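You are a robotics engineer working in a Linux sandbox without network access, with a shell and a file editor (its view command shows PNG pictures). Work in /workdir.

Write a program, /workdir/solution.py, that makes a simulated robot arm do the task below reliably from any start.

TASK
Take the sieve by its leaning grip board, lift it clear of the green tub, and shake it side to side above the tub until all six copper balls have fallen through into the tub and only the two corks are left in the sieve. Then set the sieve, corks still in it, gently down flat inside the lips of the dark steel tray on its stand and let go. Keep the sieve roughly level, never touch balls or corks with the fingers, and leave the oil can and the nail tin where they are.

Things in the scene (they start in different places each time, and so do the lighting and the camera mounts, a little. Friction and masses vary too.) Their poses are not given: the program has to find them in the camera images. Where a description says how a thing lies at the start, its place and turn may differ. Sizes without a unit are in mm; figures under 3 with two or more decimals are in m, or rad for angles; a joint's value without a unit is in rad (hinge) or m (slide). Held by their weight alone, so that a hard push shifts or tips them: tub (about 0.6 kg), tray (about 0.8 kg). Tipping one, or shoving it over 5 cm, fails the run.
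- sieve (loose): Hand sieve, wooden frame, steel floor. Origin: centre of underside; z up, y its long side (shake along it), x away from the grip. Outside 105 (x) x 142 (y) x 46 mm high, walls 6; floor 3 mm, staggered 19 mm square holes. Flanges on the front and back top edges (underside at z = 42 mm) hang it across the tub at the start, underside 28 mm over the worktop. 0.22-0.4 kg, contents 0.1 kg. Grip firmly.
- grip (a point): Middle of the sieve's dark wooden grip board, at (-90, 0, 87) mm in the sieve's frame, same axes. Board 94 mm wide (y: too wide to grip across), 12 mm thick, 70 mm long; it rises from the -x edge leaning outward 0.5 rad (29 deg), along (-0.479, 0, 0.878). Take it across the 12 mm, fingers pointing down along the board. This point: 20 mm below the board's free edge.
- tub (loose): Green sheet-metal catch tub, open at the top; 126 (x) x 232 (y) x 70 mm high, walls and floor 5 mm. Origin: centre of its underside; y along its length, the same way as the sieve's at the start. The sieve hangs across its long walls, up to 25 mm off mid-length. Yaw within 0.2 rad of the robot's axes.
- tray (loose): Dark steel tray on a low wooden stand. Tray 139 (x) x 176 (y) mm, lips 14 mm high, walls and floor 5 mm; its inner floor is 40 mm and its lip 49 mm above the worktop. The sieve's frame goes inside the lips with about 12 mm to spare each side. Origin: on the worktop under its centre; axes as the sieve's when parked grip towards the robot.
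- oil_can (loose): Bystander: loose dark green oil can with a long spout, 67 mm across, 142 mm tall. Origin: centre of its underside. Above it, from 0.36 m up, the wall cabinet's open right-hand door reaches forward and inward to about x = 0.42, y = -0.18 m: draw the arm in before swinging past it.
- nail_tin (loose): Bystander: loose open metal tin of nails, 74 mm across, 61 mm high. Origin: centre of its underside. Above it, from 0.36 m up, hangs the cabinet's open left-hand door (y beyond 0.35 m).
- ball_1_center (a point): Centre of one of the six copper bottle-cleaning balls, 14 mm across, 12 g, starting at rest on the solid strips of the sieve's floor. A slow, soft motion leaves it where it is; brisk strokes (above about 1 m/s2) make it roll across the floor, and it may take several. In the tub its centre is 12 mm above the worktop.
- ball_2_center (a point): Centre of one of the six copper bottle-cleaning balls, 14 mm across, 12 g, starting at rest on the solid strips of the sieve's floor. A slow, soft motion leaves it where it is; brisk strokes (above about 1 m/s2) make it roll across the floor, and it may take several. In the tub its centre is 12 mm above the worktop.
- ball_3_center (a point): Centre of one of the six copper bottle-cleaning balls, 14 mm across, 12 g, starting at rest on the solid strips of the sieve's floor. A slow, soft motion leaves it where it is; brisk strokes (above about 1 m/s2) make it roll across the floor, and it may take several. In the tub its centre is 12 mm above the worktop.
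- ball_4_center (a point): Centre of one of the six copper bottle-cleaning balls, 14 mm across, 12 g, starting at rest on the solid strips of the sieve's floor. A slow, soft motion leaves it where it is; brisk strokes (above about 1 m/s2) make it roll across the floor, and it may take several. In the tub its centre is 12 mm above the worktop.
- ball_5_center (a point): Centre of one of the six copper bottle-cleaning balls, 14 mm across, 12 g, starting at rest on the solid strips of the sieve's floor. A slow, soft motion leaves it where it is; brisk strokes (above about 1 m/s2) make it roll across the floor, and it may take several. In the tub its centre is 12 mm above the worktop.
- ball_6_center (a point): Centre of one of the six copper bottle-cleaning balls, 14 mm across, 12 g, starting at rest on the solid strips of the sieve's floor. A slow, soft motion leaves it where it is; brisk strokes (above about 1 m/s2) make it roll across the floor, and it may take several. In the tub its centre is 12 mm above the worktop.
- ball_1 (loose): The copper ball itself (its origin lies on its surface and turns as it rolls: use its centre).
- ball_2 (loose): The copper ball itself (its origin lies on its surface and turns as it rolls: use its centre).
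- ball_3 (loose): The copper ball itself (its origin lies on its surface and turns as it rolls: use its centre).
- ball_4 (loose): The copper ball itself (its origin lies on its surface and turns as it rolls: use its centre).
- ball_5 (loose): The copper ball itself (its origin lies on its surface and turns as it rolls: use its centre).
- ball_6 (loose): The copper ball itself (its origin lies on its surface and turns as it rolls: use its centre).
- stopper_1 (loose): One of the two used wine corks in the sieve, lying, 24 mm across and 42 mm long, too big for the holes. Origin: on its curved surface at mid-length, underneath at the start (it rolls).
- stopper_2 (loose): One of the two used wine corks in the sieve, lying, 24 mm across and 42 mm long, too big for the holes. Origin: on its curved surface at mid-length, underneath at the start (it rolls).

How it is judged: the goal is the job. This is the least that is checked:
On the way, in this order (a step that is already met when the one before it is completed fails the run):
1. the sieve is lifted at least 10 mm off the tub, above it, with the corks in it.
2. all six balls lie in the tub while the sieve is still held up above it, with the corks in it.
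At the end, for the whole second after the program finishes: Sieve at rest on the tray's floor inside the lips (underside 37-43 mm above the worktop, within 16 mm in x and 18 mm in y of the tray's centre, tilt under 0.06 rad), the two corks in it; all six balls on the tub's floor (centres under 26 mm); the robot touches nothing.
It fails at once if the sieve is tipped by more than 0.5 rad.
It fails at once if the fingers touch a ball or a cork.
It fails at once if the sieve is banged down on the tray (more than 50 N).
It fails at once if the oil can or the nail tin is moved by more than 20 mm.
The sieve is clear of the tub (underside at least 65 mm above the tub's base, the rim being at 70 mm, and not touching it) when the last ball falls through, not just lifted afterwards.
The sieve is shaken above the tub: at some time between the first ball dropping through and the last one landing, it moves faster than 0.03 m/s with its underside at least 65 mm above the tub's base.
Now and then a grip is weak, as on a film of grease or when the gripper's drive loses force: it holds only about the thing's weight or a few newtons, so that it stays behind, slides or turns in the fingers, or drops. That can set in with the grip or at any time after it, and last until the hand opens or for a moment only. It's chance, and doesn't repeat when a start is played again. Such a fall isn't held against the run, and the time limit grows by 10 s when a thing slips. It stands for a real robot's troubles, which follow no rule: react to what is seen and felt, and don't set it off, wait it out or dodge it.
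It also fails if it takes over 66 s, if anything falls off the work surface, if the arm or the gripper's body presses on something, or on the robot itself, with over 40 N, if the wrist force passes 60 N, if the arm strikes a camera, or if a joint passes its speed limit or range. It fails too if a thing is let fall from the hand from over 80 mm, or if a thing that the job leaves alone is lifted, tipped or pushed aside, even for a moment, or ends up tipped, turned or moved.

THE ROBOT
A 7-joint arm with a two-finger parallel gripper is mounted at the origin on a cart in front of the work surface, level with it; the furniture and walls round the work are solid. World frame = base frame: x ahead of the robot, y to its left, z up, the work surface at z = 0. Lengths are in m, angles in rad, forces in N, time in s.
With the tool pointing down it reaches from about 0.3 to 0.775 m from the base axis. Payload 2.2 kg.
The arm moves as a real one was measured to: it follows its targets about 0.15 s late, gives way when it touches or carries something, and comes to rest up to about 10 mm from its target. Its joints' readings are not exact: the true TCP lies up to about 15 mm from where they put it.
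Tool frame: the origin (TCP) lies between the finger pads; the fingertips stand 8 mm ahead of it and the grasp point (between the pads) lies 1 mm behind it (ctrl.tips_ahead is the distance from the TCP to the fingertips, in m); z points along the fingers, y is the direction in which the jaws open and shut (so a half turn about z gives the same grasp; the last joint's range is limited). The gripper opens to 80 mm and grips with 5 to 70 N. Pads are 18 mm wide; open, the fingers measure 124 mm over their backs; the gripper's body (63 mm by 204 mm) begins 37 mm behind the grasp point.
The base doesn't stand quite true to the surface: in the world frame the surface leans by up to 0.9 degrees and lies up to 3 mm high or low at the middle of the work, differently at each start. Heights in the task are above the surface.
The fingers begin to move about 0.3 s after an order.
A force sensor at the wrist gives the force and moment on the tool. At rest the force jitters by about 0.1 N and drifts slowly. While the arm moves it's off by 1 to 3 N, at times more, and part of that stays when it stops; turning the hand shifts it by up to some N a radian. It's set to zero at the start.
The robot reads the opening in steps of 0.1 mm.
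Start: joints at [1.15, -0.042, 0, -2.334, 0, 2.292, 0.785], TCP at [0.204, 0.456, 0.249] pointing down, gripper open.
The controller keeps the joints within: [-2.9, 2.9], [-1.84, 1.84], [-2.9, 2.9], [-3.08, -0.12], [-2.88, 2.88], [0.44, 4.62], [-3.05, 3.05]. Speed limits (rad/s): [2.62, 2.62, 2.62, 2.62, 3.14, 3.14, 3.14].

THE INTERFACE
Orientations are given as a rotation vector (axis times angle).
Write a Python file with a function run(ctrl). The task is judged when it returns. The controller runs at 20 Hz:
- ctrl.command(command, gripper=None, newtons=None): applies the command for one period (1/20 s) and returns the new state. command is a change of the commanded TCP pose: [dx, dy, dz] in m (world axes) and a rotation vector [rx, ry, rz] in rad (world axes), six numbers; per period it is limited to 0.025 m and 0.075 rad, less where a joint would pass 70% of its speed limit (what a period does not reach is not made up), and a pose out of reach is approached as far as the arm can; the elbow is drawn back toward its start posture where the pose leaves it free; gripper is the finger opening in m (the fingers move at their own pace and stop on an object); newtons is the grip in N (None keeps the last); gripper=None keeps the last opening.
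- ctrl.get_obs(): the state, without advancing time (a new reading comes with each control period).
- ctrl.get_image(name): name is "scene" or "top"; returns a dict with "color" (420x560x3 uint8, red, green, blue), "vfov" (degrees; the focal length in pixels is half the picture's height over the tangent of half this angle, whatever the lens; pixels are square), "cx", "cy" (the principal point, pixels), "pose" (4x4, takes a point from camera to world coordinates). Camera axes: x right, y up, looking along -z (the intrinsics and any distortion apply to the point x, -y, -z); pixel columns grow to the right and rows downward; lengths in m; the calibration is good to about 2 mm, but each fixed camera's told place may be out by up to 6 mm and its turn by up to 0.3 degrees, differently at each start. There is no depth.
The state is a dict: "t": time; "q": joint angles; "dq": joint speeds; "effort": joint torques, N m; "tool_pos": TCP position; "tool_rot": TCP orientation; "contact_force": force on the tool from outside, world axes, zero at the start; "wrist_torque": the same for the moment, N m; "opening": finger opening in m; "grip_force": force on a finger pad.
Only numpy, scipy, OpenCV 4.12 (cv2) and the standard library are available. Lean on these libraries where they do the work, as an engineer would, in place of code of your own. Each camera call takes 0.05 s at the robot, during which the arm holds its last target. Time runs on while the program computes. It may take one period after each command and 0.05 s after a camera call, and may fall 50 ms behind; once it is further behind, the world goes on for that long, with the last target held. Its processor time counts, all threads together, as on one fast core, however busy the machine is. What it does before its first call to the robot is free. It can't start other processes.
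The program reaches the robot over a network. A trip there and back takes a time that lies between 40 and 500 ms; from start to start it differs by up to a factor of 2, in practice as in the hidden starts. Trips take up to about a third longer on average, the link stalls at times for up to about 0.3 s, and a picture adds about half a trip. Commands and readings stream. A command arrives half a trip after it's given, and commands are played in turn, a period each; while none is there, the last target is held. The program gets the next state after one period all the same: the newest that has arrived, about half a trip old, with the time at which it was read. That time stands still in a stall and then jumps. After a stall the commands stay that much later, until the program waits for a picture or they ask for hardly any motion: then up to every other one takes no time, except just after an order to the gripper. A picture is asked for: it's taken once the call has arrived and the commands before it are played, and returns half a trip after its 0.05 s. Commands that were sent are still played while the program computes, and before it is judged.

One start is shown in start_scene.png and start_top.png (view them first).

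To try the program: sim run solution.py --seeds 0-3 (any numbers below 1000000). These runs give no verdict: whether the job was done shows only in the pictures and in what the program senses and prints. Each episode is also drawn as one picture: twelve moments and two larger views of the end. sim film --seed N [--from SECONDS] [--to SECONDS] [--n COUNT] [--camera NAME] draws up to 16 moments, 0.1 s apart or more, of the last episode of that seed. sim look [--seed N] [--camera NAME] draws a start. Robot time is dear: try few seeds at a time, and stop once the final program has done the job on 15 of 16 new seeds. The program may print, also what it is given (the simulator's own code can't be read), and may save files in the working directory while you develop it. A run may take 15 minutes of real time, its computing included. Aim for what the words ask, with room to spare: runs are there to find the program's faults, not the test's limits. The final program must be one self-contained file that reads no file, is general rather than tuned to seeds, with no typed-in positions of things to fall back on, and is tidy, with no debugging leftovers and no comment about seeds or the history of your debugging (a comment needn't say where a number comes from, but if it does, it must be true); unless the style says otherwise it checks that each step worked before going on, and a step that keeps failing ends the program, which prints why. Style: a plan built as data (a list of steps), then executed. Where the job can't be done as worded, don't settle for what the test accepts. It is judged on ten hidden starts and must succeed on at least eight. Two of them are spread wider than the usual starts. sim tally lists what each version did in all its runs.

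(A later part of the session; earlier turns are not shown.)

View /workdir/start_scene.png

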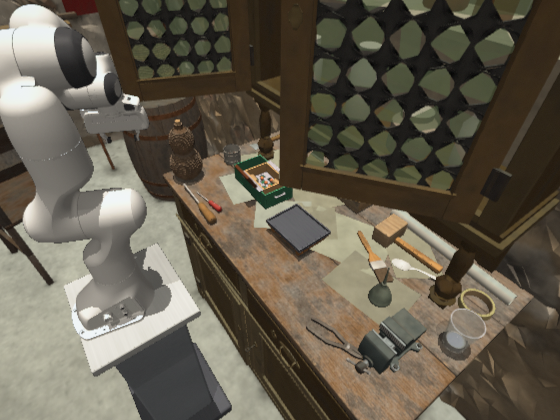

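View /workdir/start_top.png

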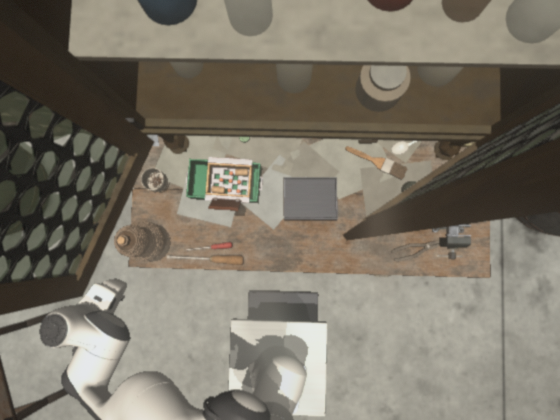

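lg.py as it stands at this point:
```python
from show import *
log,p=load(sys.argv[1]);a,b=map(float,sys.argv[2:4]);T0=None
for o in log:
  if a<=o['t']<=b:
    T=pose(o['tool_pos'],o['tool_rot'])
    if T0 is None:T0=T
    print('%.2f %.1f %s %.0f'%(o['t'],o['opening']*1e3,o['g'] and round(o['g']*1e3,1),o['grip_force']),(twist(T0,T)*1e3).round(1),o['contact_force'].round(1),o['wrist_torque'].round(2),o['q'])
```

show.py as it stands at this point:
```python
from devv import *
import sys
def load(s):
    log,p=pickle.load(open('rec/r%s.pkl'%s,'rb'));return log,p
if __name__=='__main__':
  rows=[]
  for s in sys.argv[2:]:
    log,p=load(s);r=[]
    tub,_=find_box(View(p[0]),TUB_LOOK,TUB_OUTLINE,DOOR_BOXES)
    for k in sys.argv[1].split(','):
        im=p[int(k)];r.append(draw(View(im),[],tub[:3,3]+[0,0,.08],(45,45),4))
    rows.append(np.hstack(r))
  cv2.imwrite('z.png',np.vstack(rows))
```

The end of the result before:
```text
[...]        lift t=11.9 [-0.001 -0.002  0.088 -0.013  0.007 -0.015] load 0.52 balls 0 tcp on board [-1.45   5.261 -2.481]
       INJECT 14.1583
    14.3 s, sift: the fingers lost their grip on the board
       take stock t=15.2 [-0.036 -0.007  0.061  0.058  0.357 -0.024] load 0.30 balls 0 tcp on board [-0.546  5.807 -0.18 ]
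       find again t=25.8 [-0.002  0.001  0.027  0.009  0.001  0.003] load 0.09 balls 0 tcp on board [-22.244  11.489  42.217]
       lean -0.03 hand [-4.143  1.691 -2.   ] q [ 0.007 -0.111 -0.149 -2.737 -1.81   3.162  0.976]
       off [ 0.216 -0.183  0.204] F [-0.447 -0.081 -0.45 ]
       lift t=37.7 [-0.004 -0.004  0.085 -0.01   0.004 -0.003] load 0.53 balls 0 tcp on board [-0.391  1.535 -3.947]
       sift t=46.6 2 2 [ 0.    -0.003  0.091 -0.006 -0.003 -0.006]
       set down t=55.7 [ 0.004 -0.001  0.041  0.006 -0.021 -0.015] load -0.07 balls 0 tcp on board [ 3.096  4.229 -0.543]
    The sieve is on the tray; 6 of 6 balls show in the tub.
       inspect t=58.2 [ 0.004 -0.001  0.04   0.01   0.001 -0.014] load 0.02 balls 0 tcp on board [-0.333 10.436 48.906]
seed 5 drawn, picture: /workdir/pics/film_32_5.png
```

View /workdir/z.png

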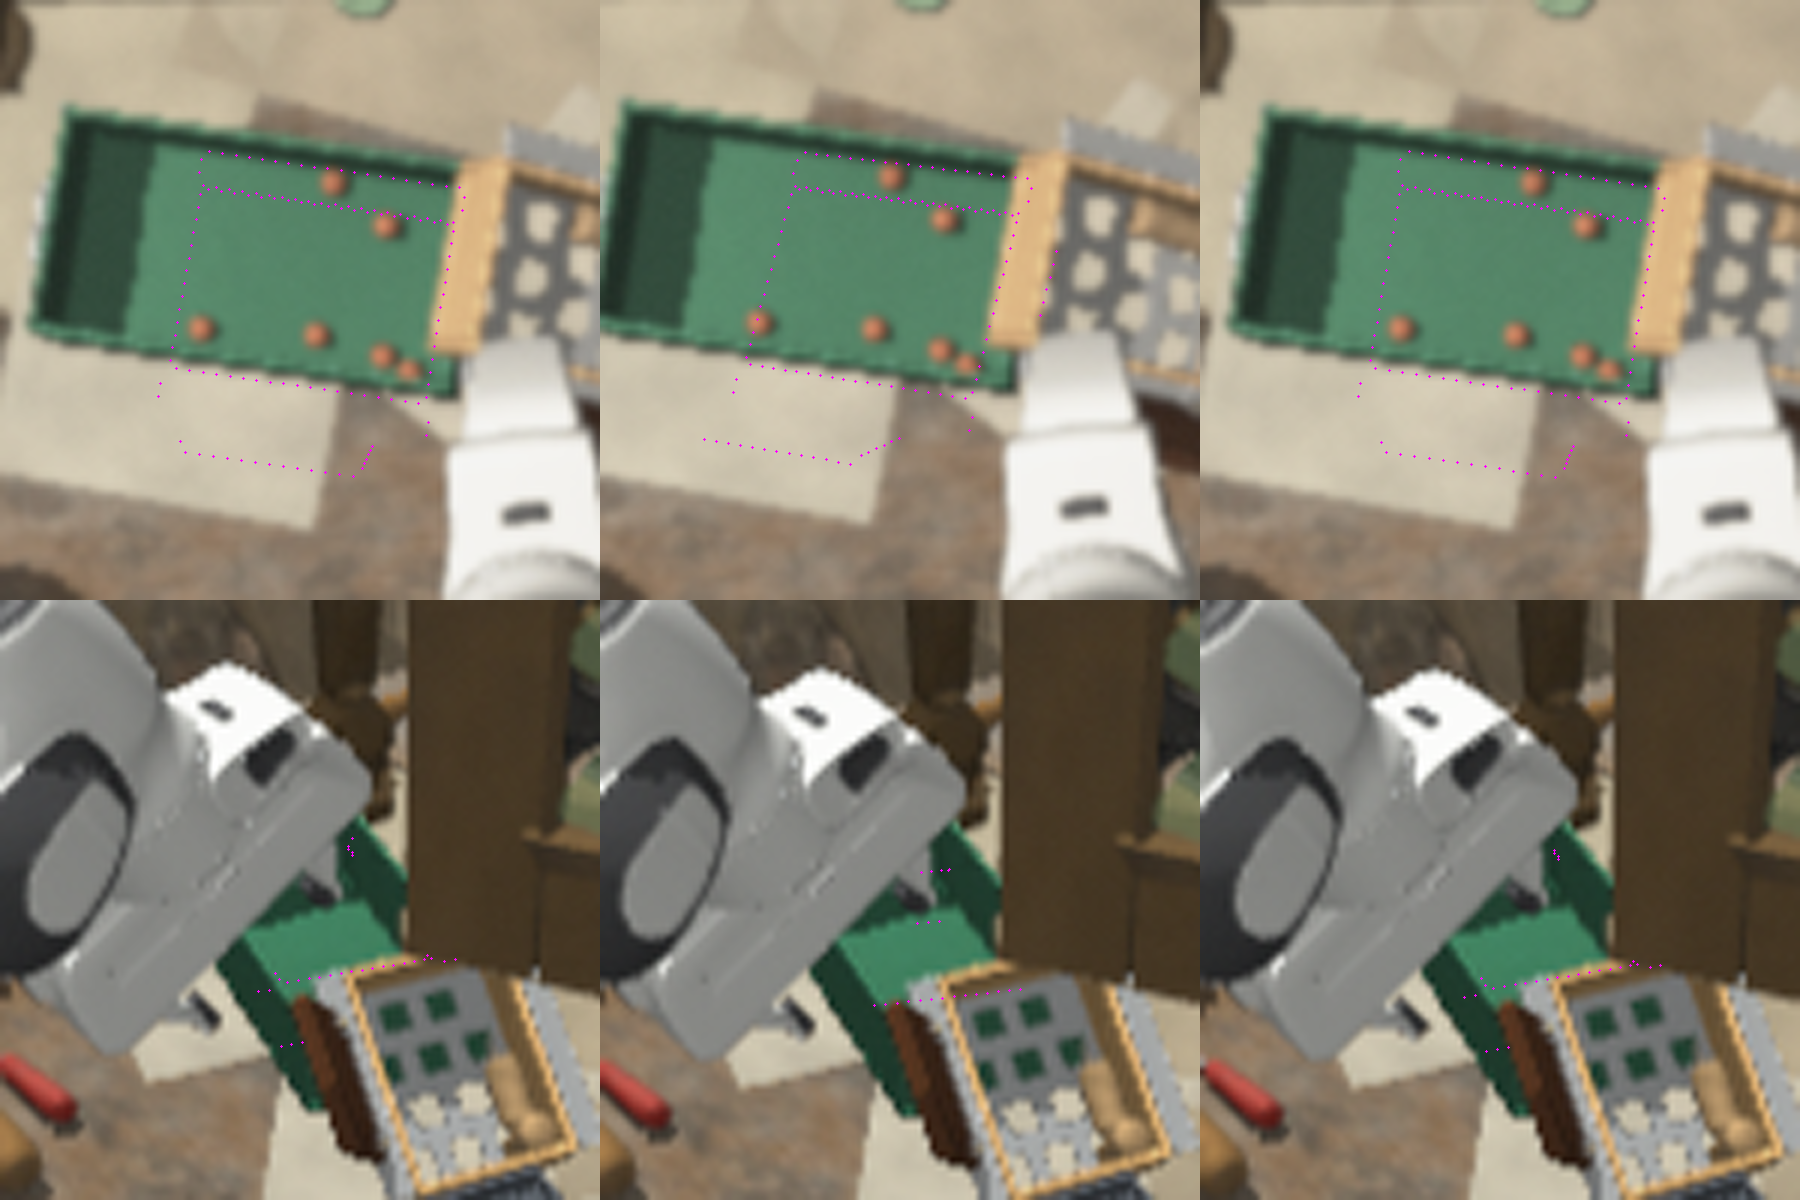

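```bash
cd /workdir; python3 lg.py 5 7.5 12.2 | awk 'NR%2==0' | cut -c1-150; python3 show.py 2,4,6,8 5 2 1
```

View /workdir/z.png

```text
7.58 24.1 21.0 0 [-0.   0.1  0.   0.7  0.1 -0.3] [-0.4 -0.3 -0.3] [0.09 0.76 0.  ] [-0.128  0.13   0.095 -2.554 -2.076  3.047  1.352]
7.68 23.9 20.0 0 [-0.   0.2  0.   2.   0.2 -0.5] [-0.6 -0.2 -0.4] [0.1  0.77 0.  ] [-0.138  0.131  0.104 -2.554 -2.076  3.047  1.352]
7.78 23.1 19.0 0 [-0.   0.3  0.   2.9  0.4 -0.3] [-0.2 -0.4 -0.4] [ 0.1   0.77 -0.  ] [-0.147  0.131  0.113 -2.554 -2.076  3.047  1.352]
7.88 22.0 18.0 0 [-0.   0.3  0.   3.5  0.5  0.2] [-0.1 -0.2 -0.3] [ 0.1   0.76 -0.01] [-0.156  0.131  0.122 -2.554 -2.075  3.047  1.351]
7.97 21.1 17.0 0 [-0.   0.3  0.1  3.9  0.7  0.7] [-0.2 -0.1 -0.3] [ 0.1   0.76 -0.01] [-0.164  0.131  0.13  -2.554 -2.076  3.047  1.349]
8.09 20.0 16.0 0 [0.  0.4 0.1 4.5 0.9 1.5] [-0.2 -0.3 -0.3] [ 0.1   0.76 -0.01] [-0.174  0.132  0.139 -2.554 -2.076  3.047  1.348]
8.10 19.9 15.0 0 [0.  0.4 0.1 4.5 0.9 1.5] [-0.3 -0.1 -0.4] [0.1  0.78 0.01] [-0.174  0.132  0.14  -2.554 -2.076  3.047  1.348]
8.28 18.0 14.0 1 [0.  0.5 0.1 5.3 1.2 2.7] [-1.  -0.1 -0.8] [ 0.11  0.94 -0.01] [-0.188  0.132  0.153 -2.554 -2.076  3.047  1.346]
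8.39 17.0 13.0 0 [-0.2  0.5 -0.2  5.7  2.1  3.1] [-0.9 -0.1 -0.6] [ 0.09  0.88 -0.01] [-0.193  0.133  0.157 -2.554 -2.076  3.047  1.345]
8.49 16.2 12.0 0 [-0.3  0.7 -0.4  6.1  2.8  3.7] [-0.9 -0.2 -0.4] [ 0.07  0.87 -0.01] [-0.197  0.134  0.161 -2.554 -2.076  3.047  1.344]
8.57 16.1 11.0 0 [-0.3  0.7 -0.5  6.3  3.   4.1] [-0.7 -0.1 -0.7] [0.08 0.9  0.  ] [-0.202  0.134  0.166 -2.554 -2.076  3.047  1.344]
8.69 15.0 10.0 0 [-0.4  0.8 -0.7  6.9  3.7  4.7] [-0.7 -0.1 -1.2] [0.12 0.92 0.01] [-0.209  0.135  0.173 -2.554 -2.076  3.047  1.342]
8.78 14.1 0.0 1 [-0.5  0.8 -0.9  7.3  4.4  5.2] [-0.8  0.  -0.9] [0.12 0.96 0.  ] [-0.215  0.136  0.178 -2.554 -2.076  3.047  1.342]
8.89 13.1 None 0 [-0.7  0.9 -1.2  7.9  5.2  5.7] [-0.7 -0.  -1.4] [0.11 0.94 0.02] [-0.221  0.137  0.184 -2.554 -2.076  3.047  1.341]
8.99 12.2 None 10 [-0.8  0.9 -1.4  8.2  5.8  6.4] [-0.2  0.1 -1.2] [0.11 0.73 0.15] [-0.227  0.137  0.19  -2.554 -2.076  3.047  1.339]
9.08 11.7 None 42 [-0.7  1.1 -1.3  7.5  5.9  8.9] [-0.2 -0.1 -1. ] [-0.1   0.59  0.05] [-0.232  0.137  0.195 -2.554 -2.076  3.047  1.337]
9.19 11.6 None 70 [-0.7  1.  -1.1  7.5  5.8  9.8] [-0.6  0.1 -0.9] [-0.08  0.72 -0.  ] [-0.238  0.137  0.2   -2.554 -2.076  3.047  1.335]
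9.28 11.6 None 70 [-0.6  1.  -1.1  7.8  5.7  9.9] [-0.8  0.1 -1.1] [-0.08  0.77 -0.01] [-0.242  0.137  0.205 -2.554 -2.076  3.047  1.334]
9.28 11.6 None 70 [-0.6  1.  -1.1  7.8  5.7  9.9] [-0.8  0.1 -1.1] [-0.08  0.77 -0.01] [-0.242  0.137  0.205 -2.554 -2.076  3.047  1.334]
9.49 11.6 None 70 [-0.5  0.9 -0.9  8.4  5.5 10.3] [-0.7 -0.  -1.1] [-0.06  0.85 -0.03] [-0.252  0.137  0.214 -2.554 -2.076  3.047  1.333]
9.59 11.6 None 70 [-0.4  0.7 -0.8  7.2  5.7 12.4] [-1.  -0.3 -1.3] [-0.05  0.92 -0.04] [-0.256  0.137  0.216 -2.554 -2.075  3.047  1.329]
9.69 11.6 None 70 [ 0.2  0.5 -0.5  5.5  6.9 13.5] [-0.5 -0.2 -1.8] [-0.02  0.99 -0.03] [-0.257  0.137  0.217 -2.554 -2.064  3.047  1.316]
9.79 11.6 None 70 [ 1.2  0.8 -0.   4.1  9.6 13.5] [-1.3 -0.9 -1.8] [-0.04  1.16 -0.06] [-0.258  0.137  0.217 -2.555 -2.041  3.047  1.291]
9.89 11.6 None 70 [ 2.1  1.3  0.5  2.5 14.1 12.7] [-1.9 -0.2 -1.7] [ 0.01  1.14 -0.11] [-0.259  0.136  0.217 -2.557 -2.007  3.047  1.256]
9.98 11.6 None 70 [ 2.9  1.8  2.3  0.1 17.4 11.7] [-0.5 -0.2 -4.4] [ 0.22  1.53 -0.  ] [-0.26   0.131  0.217 -2.562 -1.967  3.047  1.216]
10.08 11.6 None 70 [ 3.2  2.5  5.4 -3.9 20.5 11.3] [-1.1 -0.3 -4.3] [0.28 1.57 0.06] [-0.26   0.12   0.217 -2.572 -1.917  3.047  1.166]
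10.19 11.6 None 70 [  3.3   1.9  10.6 -10.3  20.2  10. ] [-0.8  0.6 -4.6] [0.3  1.6  0.08] [-0.26   0.1    0.215 -2.586 -1.864  3.047  1.111]
10.29 11.6 None 70 [  3.1   0.2  16.6 -17.4  17.2   7.6] [-1.8 -0.  -5.3] [0.3  1.56 0.07] [-0.26   0.076  0.211 -2.6   -1.818  3.047  1.063]
10.38 11.6 None 70 [  2.7  -1.5  21.9 -23.4  13.7   5.2] [-1.5 -0.1 -4.2] [0.31 1.54 0.07] [-0.26   0.056  0.208 -2.614 -1.782  3.047  1.026]
10.49 11.6 None 69 [  1.9  -3.9  29.3 -31.3   7.9   1.6] [-1.1  0.6 -3.7] [0.33 1.48 0.04] [-0.26   0.026  0.203 -2.632 -1.736  3.047  0.978]
10.58 11.6 None 69 [  1.4  -5.5  35.  -36.8   3.1  -1.1] [-0.6 -0.4 -3.6] [0.26 1.46 0.01] [-0.257  0.003  0.198 -2.645 -1.7    3.047  0.941]
10.68 11.6 None 69 [  0.9  -6.5  41.1 -41.4  -1.4  -3.7] [-1.5  0.6 -4.1] [0.31 1.43 0.03] [-0.252 -0.021  0.192 -2.66  -1.656  3.047  0.899]
10.78 11.6 None 70 [  0.6  -6.9  47.1 -44.4  -5.4  -5.9] [ 0.6  0.2 -3.6] [ 0.3   1.27 -0.  ] [-0.245 -0.044  0.185 -2.674 -1.608  3.047  0.854]
10.88 11.6 None 70 [  0.4  -6.7  52.7 -44.9  -8.7  -6.9] [-0.6 -0.5 -3.2] [0.29 1.24 0.02] [-0.237 -0.065  0.177 -2.688 -1.561  3.049  0.809]
10.99 11.6 None 70 [ -0.6  -6.   57.2 -43.2  -9.7  -6.4] [-0.3 -0.1 -3. ] [ 0.31  1.28 -0.01] [-0.229 -0.083  0.17  -2.701 -1.515  3.053  0.764]
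11.09 11.6 None 70 [ -1.6  -5.2  59.8 -40.3  -8.8  -5.1] [ 0.1  0.2 -3.2] [0.3  1.27 0.  ] [-0.222 -0.095  0.164 -2.711 -1.479  3.057  0.73 ]
11.19 11.6 None 70 [ -2.5  -4.3  61.1 -36.7  -6.9  -3.3] [-0.1  0.1 -3.4] [0.31 1.27 0.02] [-0.216 -0.102  0.159 -2.719 -1.453  3.061  0.705]
11.29 11.6 None 70 [ -3.2  -4.1  61.4 -35.5  -5.2  -2.2] [-0.5  0.3 -3.6] [0.28 1.29 0.02] [-0.212 -0.105  0.155 -2.723 -1.442  3.062  0.694]
11.38 11.6 None 70 [ -3.5  -4.2  61.1 -35.3  -4.1  -2.1] [-0.1  0.1 -3.7] [0.29 1.27 0.01] [-0.21  -0.105  0.153 -2.724 -1.44   3.062  0.691]
11.91 11.6 None 70 [ -3.6  -4.2  61.2 -34.8  -3.9  -2. ] [-0.3 -0.2 -3.6] [0.29 1.28 0.01] [-0.205 -0.105  0.148 -2.724 -1.439  3.063  0.69 ]
11.99 11.6 None 70 [ -3.6  -4.2  61.2 -34.8  -4.   -2. ] [-0.3 -0.1 -3.6] [0.28 1.27 0.01] [-0.205 -0.105  0.147 -2.724 -1.439  3.063  0.69 ]
12.10 11.6 None 70 [ -3.6  -4.1  61.2 -34.8  -4.   -1.7] [-0.1 -0.1 -3.4] [ 0.26  1.28 -0.01] [-0.205 -0.105  0.147 -2.724 -1.439  3.063  0.69 ]
```

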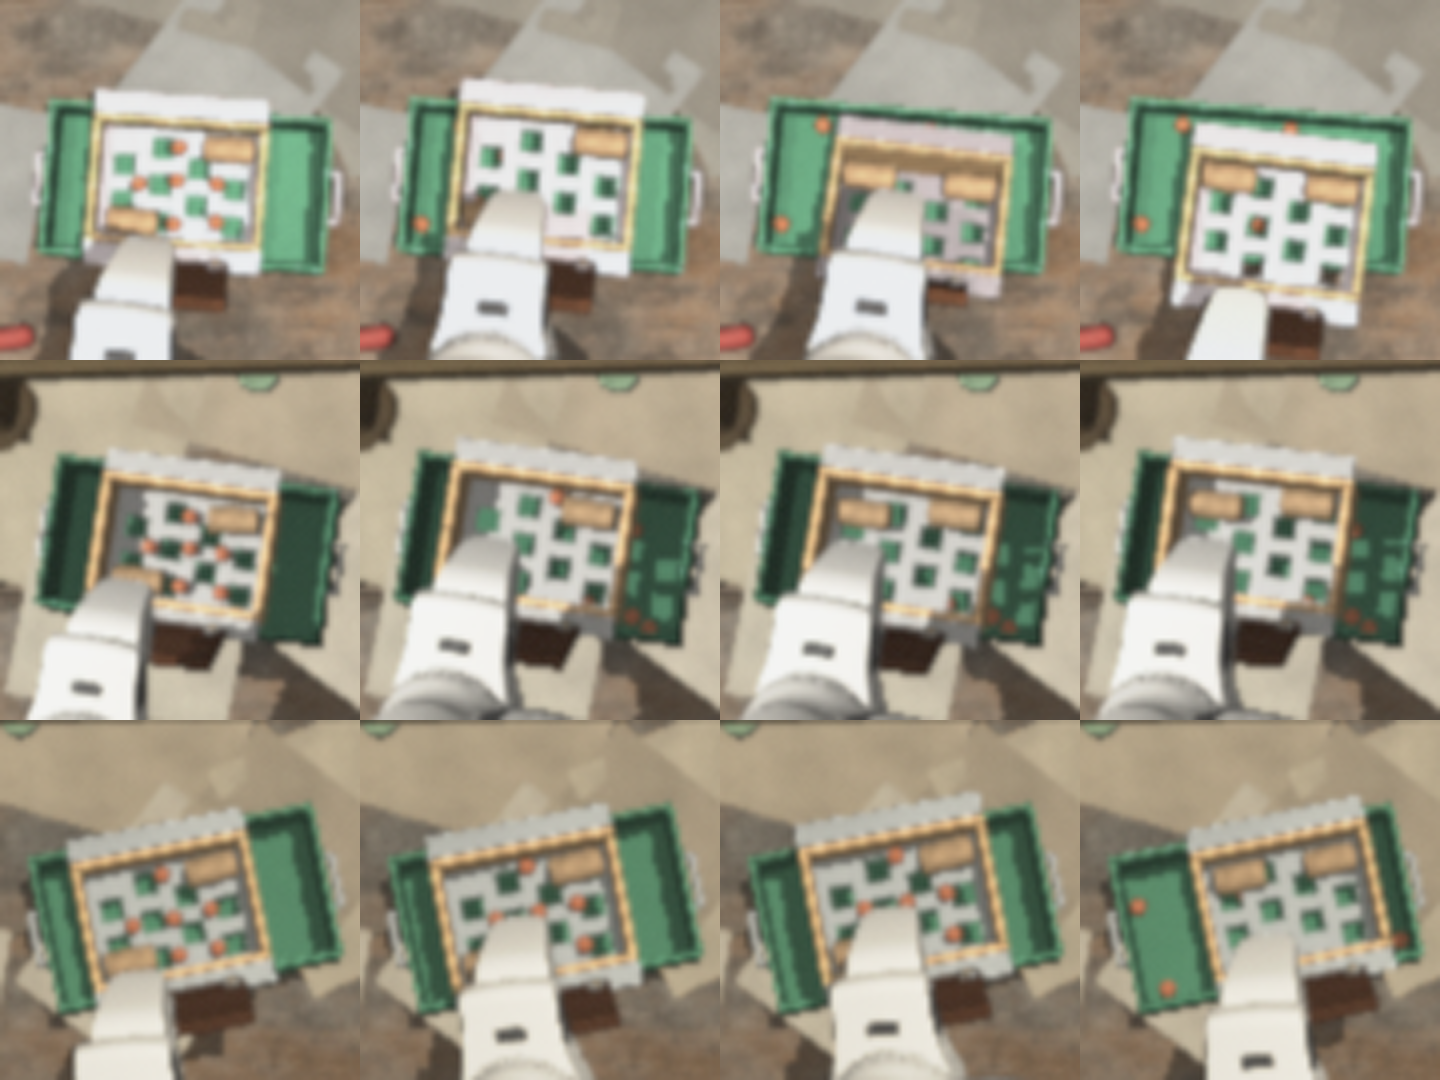

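```bash
cd /workdir; cat > fric.py <<'E'
from show import *
exec(open('p3_arm.py').read())
def shadow(log,W=POSTURE_PULL,q0=None):
    rest=np.array([1.15,-.042,0,-2.334,0,2.292,.785]);q=rest.copy();T=kinematics(q[None])[1][0];Q=[]
    for o in log:
        T=displaced(T,o['cmd'])
        for it in range(2):
            _,t,J=kinematics(q[None]);J=J[0];P=J.T@inv(J@J.T+1e-6*np.eye(6));q=q+P@twist(t[0],T)
            if it==0: q=q+(np.eye(7)-P@J)@(W*(rest-q)*.05)
        Q.append(q)
    return np.array(Q)
if __name__=='__main__':
  for s,a,b in (('5',4,12),('6',4,12.5)):
    log,p=load(s);Q=shadow(log)
    for i,o in enumerate(log):
        if a<o['t']<b and i%4==0: print('%.2f'%o['t'],o['q'],((Q[i-4]-o['q'])*1e3).round(),o['effort'].round(2))
E
python3 fric.py
```

```text
4.12 [ 0.253 -0.13  -0.283 -2.774 -1.648  2.997  0.899] [-86.  13.  76.  15. -28.  37.  25.] [ -1.45 -17.72   0.77  15.67   0.02   2.75   0.36]
4.68 [ 0.227 -0.13  -0.257 -2.774 -1.648  3.     0.9  ] [-72.  14.  63.  15. -28.  35.  26.] [ -1.34 -17.7    0.77  15.64   0.03   2.77   0.39]
4.89 [ 0.22  -0.13  -0.251 -2.773 -1.656  3.     0.908] [-78.  20.  69.  19. -31.  37.  29.] [ -1.43 -16.9    0.63  15.87  -0.11   2.73   0.45]
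5.09 [ 0.21  -0.113 -0.243 -2.757 -1.709  3.005  0.96 ] [-76.  38.  68.  33. -43.  42.  45.] [ -1.31 -16.99   0.66  15.79  -0.04   2.65   0.41]
5.29 [ 0.201 -0.069 -0.235 -2.722 -1.785  3.015  1.04 ] [-73.  39.  66.  36. -44.  41.  46.] [ -1.31 -18.78   0.59  15.38  -0.     2.6    0.38]
5.49 [ 0.19  -0.019 -0.223 -2.682 -1.855  3.026  1.117] [-70.  34.  62.  34. -42.  40.  41.] [ -1.45 -20.34   0.44  15.04  -0.12   2.55   0.39]
5.69 [ 0.172  0.026 -0.202 -2.644 -1.924  3.036  1.193] [-66.  31.  58.  33. -41.  38.  39.] [ -1.5  -21.5    0.33  14.78  -0.17   2.5    0.38]
5.88 [ 0.145  0.065 -0.174 -2.609 -1.99   3.042  1.264] [-63.  34.  55.  37. -46.  38.  43.] [ -1.52 -22.52   0.3   14.59  -0.22   2.45   0.4 ]
6.09 [ 0.1    0.107 -0.127 -2.572 -2.057  3.045  1.334] [-52.  26.  43.  31. -37.  37.  32.] [ -1.42 -24.13   0.28  14.22  -0.14   2.44   0.34]
6.28 [ 0.057  0.128 -0.085 -2.556 -2.075  3.047  1.352] [-39.  15.  30.  22. -29.  34.  23.] [ -1.32 -24.91   0.39  14.13  -0.22   2.43   0.36]
6.49 [ 0.018  0.13  -0.046 -2.554 -2.076  3.047  1.352] [-25.  12.  16.  19. -25.  31.  16.] [ -1.38 -24.58   0.49  14.12  -0.08   2.31   0.18]
6.69 [-0.016  0.13  -0.014 -2.554 -2.076  3.047  1.352] [-15.  12.   7.  17. -21.  28.  10.] [ -1.4  -24.46   0.59  14.     0.03   2.18   0.05]
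6.88 [-0.045  0.13   0.014 -2.554 -2.076  3.047  1.352] [ -7.  11.  -1.  16. -17.  26.   4.] [ -1.38 -24.32   0.68  13.89   0.15   2.06  -0.04]
7.08 [-0.072  0.13   0.04  -2.554 -2.076  3.047  1.352] [  0.  11.  -8.  15. -14.  23.  -1.] [ -1.39 -24.16   0.77  13.78   0.26   1.96  -0.14]
7.29 [-0.097  0.13   0.065 -2.554 -2.076  3.047  1.352] [  8.  11. -15.  14. -11.  21.  -5.] [ -1.41 -23.98   0.84  13.65   0.34   1.85  -0.24]
7.49 [-0.119  0.13   0.086 -2.554 -2.076  3.047  1.352] [ 13.  11. -20.  13.  -9.  19.  -9.] [ -1.39 -23.9    0.92  13.6    0.41   1.79  -0.3 ]
7.68 [-0.138  0.131  0.104 -2.554 -2.076  3.047  1.352] [ 16.  10. -23.  12.  -6.  18. -13.] [ -1.42 -23.84   0.97  13.55   0.49   1.69  -0.35]
7.88 [-0.156  0.131  0.122 -2.554 -2.075  3.047  1.351] [ 20.   9. -27.  12.  -4.  16. -14.] [ -1.4  -23.77   1.03  13.5    0.6    1.66  -0.36]
8.09 [-0.174  0.132  0.139 -2.554 -2.076  3.047  1.348] [ 25.   9. -31.  11.  -2.  15. -15.] [ -1.39 -23.69   1.08  13.46   0.68   1.58  -0.36]
8.28 [-0.188  0.132  0.153 -2.554 -2.076  3.047  1.346] [ 27.   9. -32.  10.  -0.  13. -15.] [ -1.33 -23.61   1.05  13.44   0.76   1.55  -0.36]
8.49 [-0.197  0.134  0.161 -2.554 -2.076  3.047  1.344] [ 25.   7. -30.  10.   1.  12. -17.] [ -1.51 -23.86   1.15  13.59   0.84   1.49  -0.35]
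8.69 [-0.209  0.135  0.173 -2.554 -2.076  3.047  1.342] [ 26.   6. -31.   9.   3.  11. -17.] [ -1.46 -23.92   1.17  13.63   0.92   1.45  -0.36]
8.89 [-0.221  0.137  0.184 -2.554 -2.076  3.047  1.341] [ 29.   4. -33.   9.   4.  10. -17.] [ -1.48 -24.09   1.22  13.75   0.98   1.39  -0.35]
9.08 [-0.232  0.137  0.195 -2.554 -2.076  3.047  1.337] [ 30.   4. -35.   8.   5.   8. -16.] [ -1.56 -23.96   1.2   13.71   1.11   1.36  -0.26]
9.28 [-0.242  0.137  0.205 -2.554 -2.076  3.047  1.334] [ 32.   4. -36.   8.   6.   8. -15.] [ -1.49 -23.82   1.28  13.63   1.12   1.32  -0.29]
9.49 [-0.252  0.137  0.214 -2.554 -2.076  3.047  1.333] [ 37.  -1. -40.   3.  21.   2. -30.] [ -1.44 -23.85   1.32  13.57   1.36   1.22  -0.33]
9.69 [-0.257  0.137  0.217 -2.554 -2.064  3.047  1.316] [ 46. -22. -49. -12.  62.  -3. -69.] [ -1.32 -25.23   1.38  13.59   1.89   1.15  -0.37]
9.89 [-0.259  0.136  0.217 -2.557 -2.007  3.047  1.256] [  55.  -58.  -62.  -34.   97.   -2. -105.] [ -1.15 -27.9    0.68  14.14   1.93   1.4   -0.44]
10.08 [-0.26   0.12   0.217 -2.572 -1.917  3.047  1.166] [  64.  -86.  -74.  -49.  110.   -2. -119.] [ -1.29 -28.9   -0.58  15.08   1.91   1.65  -0.32]
10.29 [-0.26   0.076  0.211 -2.6   -1.818  3.047  1.063] [  71.  -89.  -79.  -50.   96.   -1. -104.] [ -0.33 -27.28  -0.83  15.47   1.96   2.05  -0.3 ]
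10.49 [-0.26   0.026  0.203 -2.632 -1.736  3.047  0.978] [ 75. -84. -81. -47.  92.   3. -99.] [  0.63 -25.67  -1.09  15.77   2.02   2.44  -0.34]
10.68 [-0.252 -0.021  0.192 -2.66  -1.656  3.047  0.899] [  72.  -81.  -77.  -48.  107.   11. -115.] [  0.63 -24.52  -1.39  16.13   2.14   2.83  -0.34]
10.88 [-0.237 -0.065  0.177 -2.688 -1.561  3.049  0.809] [  63.  -65.  -67.  -41.   96.   18. -106.] [  0.6  -22.9   -1.66  16.08   2.03   2.99  -0.35]
11.09 [-0.222 -0.095  0.164 -2.711 -1.479  3.057  0.73 ] [ 49. -45. -55. -29.  67.  22. -79.] [  0.53 -22.15  -1.89  16.57   2.04   3.13  -0.34]
11.29 [-0.212 -0.105  0.155 -2.723 -1.442  3.062  0.694] [ 34. -35. -41. -18.  31.  17. -42.] [  0.46 -22.21  -1.95  16.71   2.05   3.17  -0.32]
11.91 [-0.205 -0.105  0.148 -2.724 -1.439  3.063  0.69 ] [ 22. -35. -28. -16.  29.  18. -39.] [  0.59 -22.34  -1.89  16.64   2.1    3.21  -0.34]
4.04 [ 0.189 -0.092 -0.074 -2.71  -1.29   2.847  0.672] [ -90.   50.   80.   42. -103.   32.   73.] [ -0.94 -21.36   0.45  17.23   0.26   2.82   0.32]
4.25 [ 0.177 -0.051 -0.061 -2.681 -1.36   2.852  0.722] [-79.   9.  70.  13. -33.  28.  23.] [ -1.1  -21.91   0.54  16.74   0.07   2.72   0.36]
4.45 [ 0.171 -0.049 -0.055 -2.678 -1.365  2.852  0.724] [-76.   7.  66.  10. -28.  27.  21.] [ -1.15 -21.47   0.54  16.74  -0.05   2.67   0.37]
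5.11 [ 0.162 -0.049 -0.045 -2.678 -1.366  2.852  0.724] [-68.   7.  58.  10. -28.  27.  21.] [ -1.21 -21.35   0.52  16.76  -0.06   2.67   0.39]
5.30 [ 0.158 -0.049 -0.044 -2.677 -1.377  2.853  0.733] [-68.  16.  58.  16. -31.  29.  24.] [ -1.35 -20.11   0.36  16.85  -0.16   2.65   0.41]
5.50 [ 0.149 -0.029 -0.044 -2.663 -1.419  2.858  0.768] [-65.  30.  54.  26. -38.  32.  32.] [ -1.17 -20.54   0.28  16.7   -0.06   2.62   0.38]
5.70 [ 0.14   0.012 -0.044 -2.635 -1.466  2.868  0.81 ] [-59.  29.  48.  26. -38.  32.  31.] [ -1.12 -22.23   0.19  16.35  -0.09   2.59   0.38]
5.90 [ 0.133  0.054 -0.044 -2.605 -1.509  2.878  0.85 ] [-53.  25.  41.  25. -38.  31.  30.] [ -1.21 -23.39  -0.06  16.03  -0.11   2.57   0.4 ]
6.10 [ 0.125  0.092 -0.044 -2.576 -1.555  2.887  0.891] [-45.  25.  32.  25. -39.  32.  29.] [ -1.21 -24.25  -0.26  15.78  -0.13   2.53   0.38]
6.30 [ 0.117  0.128 -0.044 -2.548 -1.603  2.895  0.934] [-37.  25.  24.  26. -39.  33.  29.] [ -1.19 -25.19  -0.3   15.54  -0.14   2.49   0.37]
6.51 [ 0.109  0.161 -0.044 -2.522 -1.643  2.904  0.969] [-29.  19.  18.  22. -35.  32.  26.] [ -1.   -26.63   0.16  15.28  -0.05   2.53   0.36]
6.70 [ 0.105  0.172 -0.044 -2.513 -1.653  2.909  0.977] [-25.  12.  14.  17. -31.  29.  22.] [ -1.07 -26.72   0.55  15.24  -0.13   2.5    0.37]
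6.89 [ 0.105  0.172 -0.044 -2.513 -1.654  2.91   0.978] [-22.  12.  12.  16. -30.  28.  22.] [ -1.19 -26.61   0.8   15.27  -0.14   2.49   0.37]
7.09 [ 0.102  0.172 -0.042 -2.513 -1.654  2.91   0.978] [-17.  12.   7.  16. -29.  29.  22.] [ -1.18 -26.6    0.82  15.26  -0.14   2.47   0.37]
7.30 [ 0.098  0.172 -0.037 -2.513 -1.654  2.91   0.978] [-11.  12.   1.  16. -29.  29.  22.] [ -1.16 -26.58   0.82  15.24  -0.15   2.43   0.36]
7.49 [ 0.094  0.172 -0.034 -2.513 -1.655  2.91   0.978] [ -5.  12.  -4.  16. -28.  29.  22.] [ -1.17 -26.57   0.83  15.24  -0.15   2.44   0.37]
7.70 [ 0.09   0.172 -0.03  -2.513 -1.655  2.91   0.978] [  1.  12. -10.  16. -28.  30.  22.] [ -1.15 -26.56   0.85  15.23  -0.15   2.4    0.37]
7.91 [ 0.087  0.172 -0.027 -2.513 -1.655  2.91   0.978] [  6.  12. -15.  16. -28.  30.  22.] [ -1.17 -26.55   0.86  15.24  -0.15   2.38   0.36]
8.10 [ 0.084  0.172 -0.024 -2.513 -1.655  2.91   0.978] [ 11.  13. -20.  16. -28.  30.  23.] [ -1.17 -26.53   0.87  15.23  -0.15   2.37   0.34]
8.30 [ 0.081  0.172 -0.021 -2.513 -1.656  2.91   0.978] [ 15.  13. -24.  16. -27.  30.  23.] [ -1.15 -26.52   0.89  15.21  -0.13   2.36   0.35]
8.50 [ 0.079  0.172 -0.019 -2.513 -1.656  2.91   0.978] [ 19.  13. -28.  16. -27.  31.  23.] [ -1.17 -26.52   0.89  15.22  -0.14   2.34   0.35]
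8.70 [ 0.076  0.172 -0.016 -2.513 -1.656  2.91   0.978] [ 23.  13. -32.  16. -27.  31.  23.] [ -1.17 -26.49   0.89  15.21  -0.15   2.33   0.36]
8.91 [ 0.074  0.172 -0.014 -2.513 -1.656  2.91   0.978] [ 27.  13. -35.  16. -27.  31.  23.] [ -1.16 -26.48   0.91  15.22  -0.14   2.3    0.35]
9.10 [ 0.072  0.173 -0.012 -2.513 -1.657  2.91   0.978] [ 30.  12. -39.  16. -26.  31.  23.] [ -1.21 -26.72   0.89  15.35  -0.11   2.29   0.35]
9.30 [ 0.07   0.173 -0.01  -2.513 -1.657  2.91   0.978] [ 33.  12. -42.  16. -25.  32.  23.] [ -1.26 -26.71   0.87  15.35  -0.07   2.28   0.37]
9.50 [ 0.068  0.173 -0.008 -2.513 -1.658  2.91   0.978] [ 35.  12. -44.  16. -25.  32.  23.] [ -1.24 -26.69   0.89  15.33  -0.06   2.27   0.35]
9.70 [ 0.067  0.173 -0.007 -2.513 -1.658  2.91   0.978] [ 38.  11. -47.  16. -24.  31.  22.] [ -1.25 -26.97   0.9   15.46   0.11   2.23   0.3 ]
9.90 [ 0.065  0.173 -0.006 -2.512 -1.658  2.91   0.978] [ 41.   4. -49.  11.  -9.  29.   7.] [ -1.23 -28.23   0.92  15.88   0.88   2.26   0.1 ]
10.09 [ 0.064  0.173 -0.005 -2.511 -1.658  2.91   0.978] [ 44. -12. -52.   2.  22.  26. -25.] [ -1.15 -29.84   1.    16.29   1.84   2.37  -0.22]
10.31 [ 0.064  0.17  -0.004 -2.51  -1.628  2.91   0.954] [ 45. -32. -54. -13.  40.  23. -51.] [ -1.12 -31.76   0.95  16.36   1.82   2.53  -0.36]
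10.48 [ 0.064  0.158 -0.003 -2.511 -1.587  2.91   0.912] [ 47. -46. -55. -27.  48.  19. -60.] [ -1.04 -31.22   0.93  15.39   1.78   2.55  -0.3 ]
10.71 [ 0.064  0.129 -0.003 -2.527 -1.538  2.91   0.858] [ 48. -46. -55. -28.  42.  14. -55.] [ -1.09 -29.91   0.68  15.78   1.7    2.41  -0.28]
10.89 [ 0.064  0.106 -0.003 -2.543 -1.504  2.91   0.822] [ 48. -53. -54. -32.  54.   9. -67.] [ -1.06 -30.02   0.55  16.31   1.89   2.38  -0.35]
11.10 [ 0.064  0.077 -0.003 -2.561 -1.456  2.91   0.771] [ 47. -53. -51. -31.  53.   2. -66.] [ -0.99 -29.19   0.45  16.56   1.88   2.24  -0.32]
11.30 [ 0.064  0.048 -0.003 -2.578 -1.406  2.91   0.72 ] [ 46. -52. -47. -28.  52.  -6. -64.] [ -0.89 -28.44   0.42  16.88   1.92   2.07  -0.33]
11.51 [ 0.064  0.022 -0.003 -2.592 -1.354  2.91   0.667] [ 44. -49. -42. -25.  49. -15. -58.] [ -0.64 -27.82   0.56  17.2    1.92   1.86  -0.32]
11.70 [ 0.064  0.001 -0.003 -2.601 -1.313  2.91   0.625] [ 42. -45. -35. -21.  43. -25. -50.] [ -0.5  -27.06   0.65  17.29   1.91   1.57  -0.32]
11.90 [ 0.064 -0.012 -0.001 -2.608 -1.286  2.909  0.598] [ 39. -41. -30. -16.  34. -33. -40.] [ -0.51 -26.77   0.58  17.48   1.92   1.38  -0.3 ]
12.10 [ 0.064 -0.016  0.002 -2.609 -1.275  2.902  0.589] [ 34. -37. -26. -14.  27. -30. -33.] [ -0.61 -26.71   0.49  17.47   1.91   1.41  -0.33]
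```

```bash
cd /workdir; cat > liftk.py <<'E'
from show import *
exec(open('p3_arm.py').read())
rest=np.array([1.15,-.042,0,-2.334,0,2.292,.785])
def path(q,ch,n=14):
    T=kinematics(q[None])[1][0];Q=[q]
    for i in range(1,n+1):
        q=predict(q[None],rest,displaced(T,np.array(ch)*i/n),.06,2)[0][0];Q.append(q)
    return np.array(Q)
for s in ('0','1','2','4','5','6','9','11','weak','tip'):
    log,p=load(s);g=np.array([o['grip_force'] for o in log]);z=np.array([o['tool_pos'][2] for o in log])
    i=[k for k in range(len(log)-30) if g[k]>60 and g[k+30]>30 and z[k+30]>z[k]+.01][0];q=log[i+3]['q'];L=kinematics(q[None])[0][0]
    Q=path(q,[0,0,.065,0,0,0]);Y=path(q,[0,.01,.065,0,0,0]);W=path(q,[0,0,.065,0,0,.02])
    T0=pose(log[i+3]['tool_pos'],log[i+3]['tool_rot']);r=np.array([twist(T0,pose(o['tool_pos'],o['tool_rot']))[3:5] for o in log[i+3:i+50]])*1e3
    print(s,q.round(2),'dq',(Q[-1]-q).round(2),'q6',((Q[:,5]-q[5])[[4,7,10,14]]*1e3).round(),'y10 %.0f yaw.02 %.0f'%((Y-Q)[-1,5]*1e3,(W-Q)[-1,5]*1e3),'ax6',L[5,:3,2].round(2),'roll',r[:,0].min().round(),r[:,0].max().round(),'pitch',r[:,1].min().round(),r[:,1].max().round())
E
python3 liftk.py
```

```text
0 [ 0.57  0.3  -0.25 -2.36 -1.26  2.97  0.98] dq [-0.01 -0.18  0.04 -0.07  0.3  -0.09 -0.31] q6 [-22. -41. -62. -93.] y10 -13 yaw.02 13 ax6 [0.88 0.02 0.47] roll -0.0 34.0 pitch -11.0 0.0
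1 [-0.58  0.34  0.44 -2.36 -2.09  2.97  0.93] dq [ 0.09 -0.2  -0.12 -0.1   0.46  0.11 -0.42] q6 [ 36.  63.  87. 113.] y10 -13 yaw.02 13 ax6 [0.83 0.31 0.47] roll -4.0 4.0 pitch 0.0 17.0
2 [ 0.63  0.36 -0.32 -2.29 -1.23  3.01  0.92] dq [-0.02 -0.18  0.05 -0.07  0.28 -0.1  -0.3 ] q6 [-24. -45. -67. -99.] y10 -13 yaw.02 13 ax6 [ 0.87 -0.    0.49] roll -5.0 36.0 pitch -0.0 13.0
4 [ 0.81  0.37 -0.29 -2.27 -1.13  2.91  1.01] dq [ 0.01 -0.16  0.02 -0.05  0.21 -0.1  -0.24] q6 [-23. -43. -65. -97.] y10 -13 yaw.02 14 ax6 [0.87 0.08 0.49] roll -3.0 25.0 pitch -0.0 21.0
5 [-0.24  0.14  0.2  -2.55 -2.08  3.05  1.33] dq [ 0.05 -0.24 -0.07 -0.18  0.76  0.06 -0.76] q6 [28. 44. 55. 58.] y10 -14 yaw.02 13 ax6 [0.81 0.44 0.4 ] roll -53.0 1.0 pitch -16.0 15.0
6 [ 0.07  0.17 -0.01 -2.51 -1.66  2.91  0.98] dq [ 0.01 -0.2  -0.   -0.1   0.42 -0.02 -0.42] q6 [  1.  -1.  -7. -20.] y10 -14 yaw.02 14 ax6 [0.89 0.14 0.44] roll 0.0 9.0 pitch -3.0 0.0
9 [-0.06  0.34 -0.2  -2.57 -0.16  3.44 -0.91] dq [ 0.02 -0.2  -0.01 -0.03  0.01 -0.17 -0.03] q6 [ -47.  -84. -121. -173.] y10 2 yaw.02 0 ax6 [-0.09 -0.99  0.1 ] roll -5.0 0.0 pitch -20.0 0.0
11 [ 0.36  0.28 -0.11 -2.39 -1.51  2.97  1.13] dq [ 0.01 -0.19  0.02 -0.1   0.39 -0.05 -0.4 ] q6 [ -8. -18. -30. -51.] y10 -14 yaw.02 13 ax6 [0.87 0.18 0.45] roll -6.0 16.0 pitch -2.0 6.0
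weak [-0.58  0.34  0.44 -2.36 -2.09  2.97  0.93] dq [ 0.09 -0.2  -0.12 -0.1   0.46  0.11 -0.42] q6 [ 36.  63.  87. 113.] y10 -13 yaw.02 13 ax6 [0.83 0.31 0.47] roll -4.0 4.0 pitch 0.0 17.0
tip [ 0.63  0.36 -0.33 -2.29 -1.24  3.01  0.92] dq [-0.02 -0.18  0.05 -0.07  0.28 -0.1  -0.3 ] q6 [-24. -45. -67. -99.] y10 -13 yaw.02 13 ax6 [0.87 0.   0.49] roll -5.0 36.0 pitch -0.0 13.0
```

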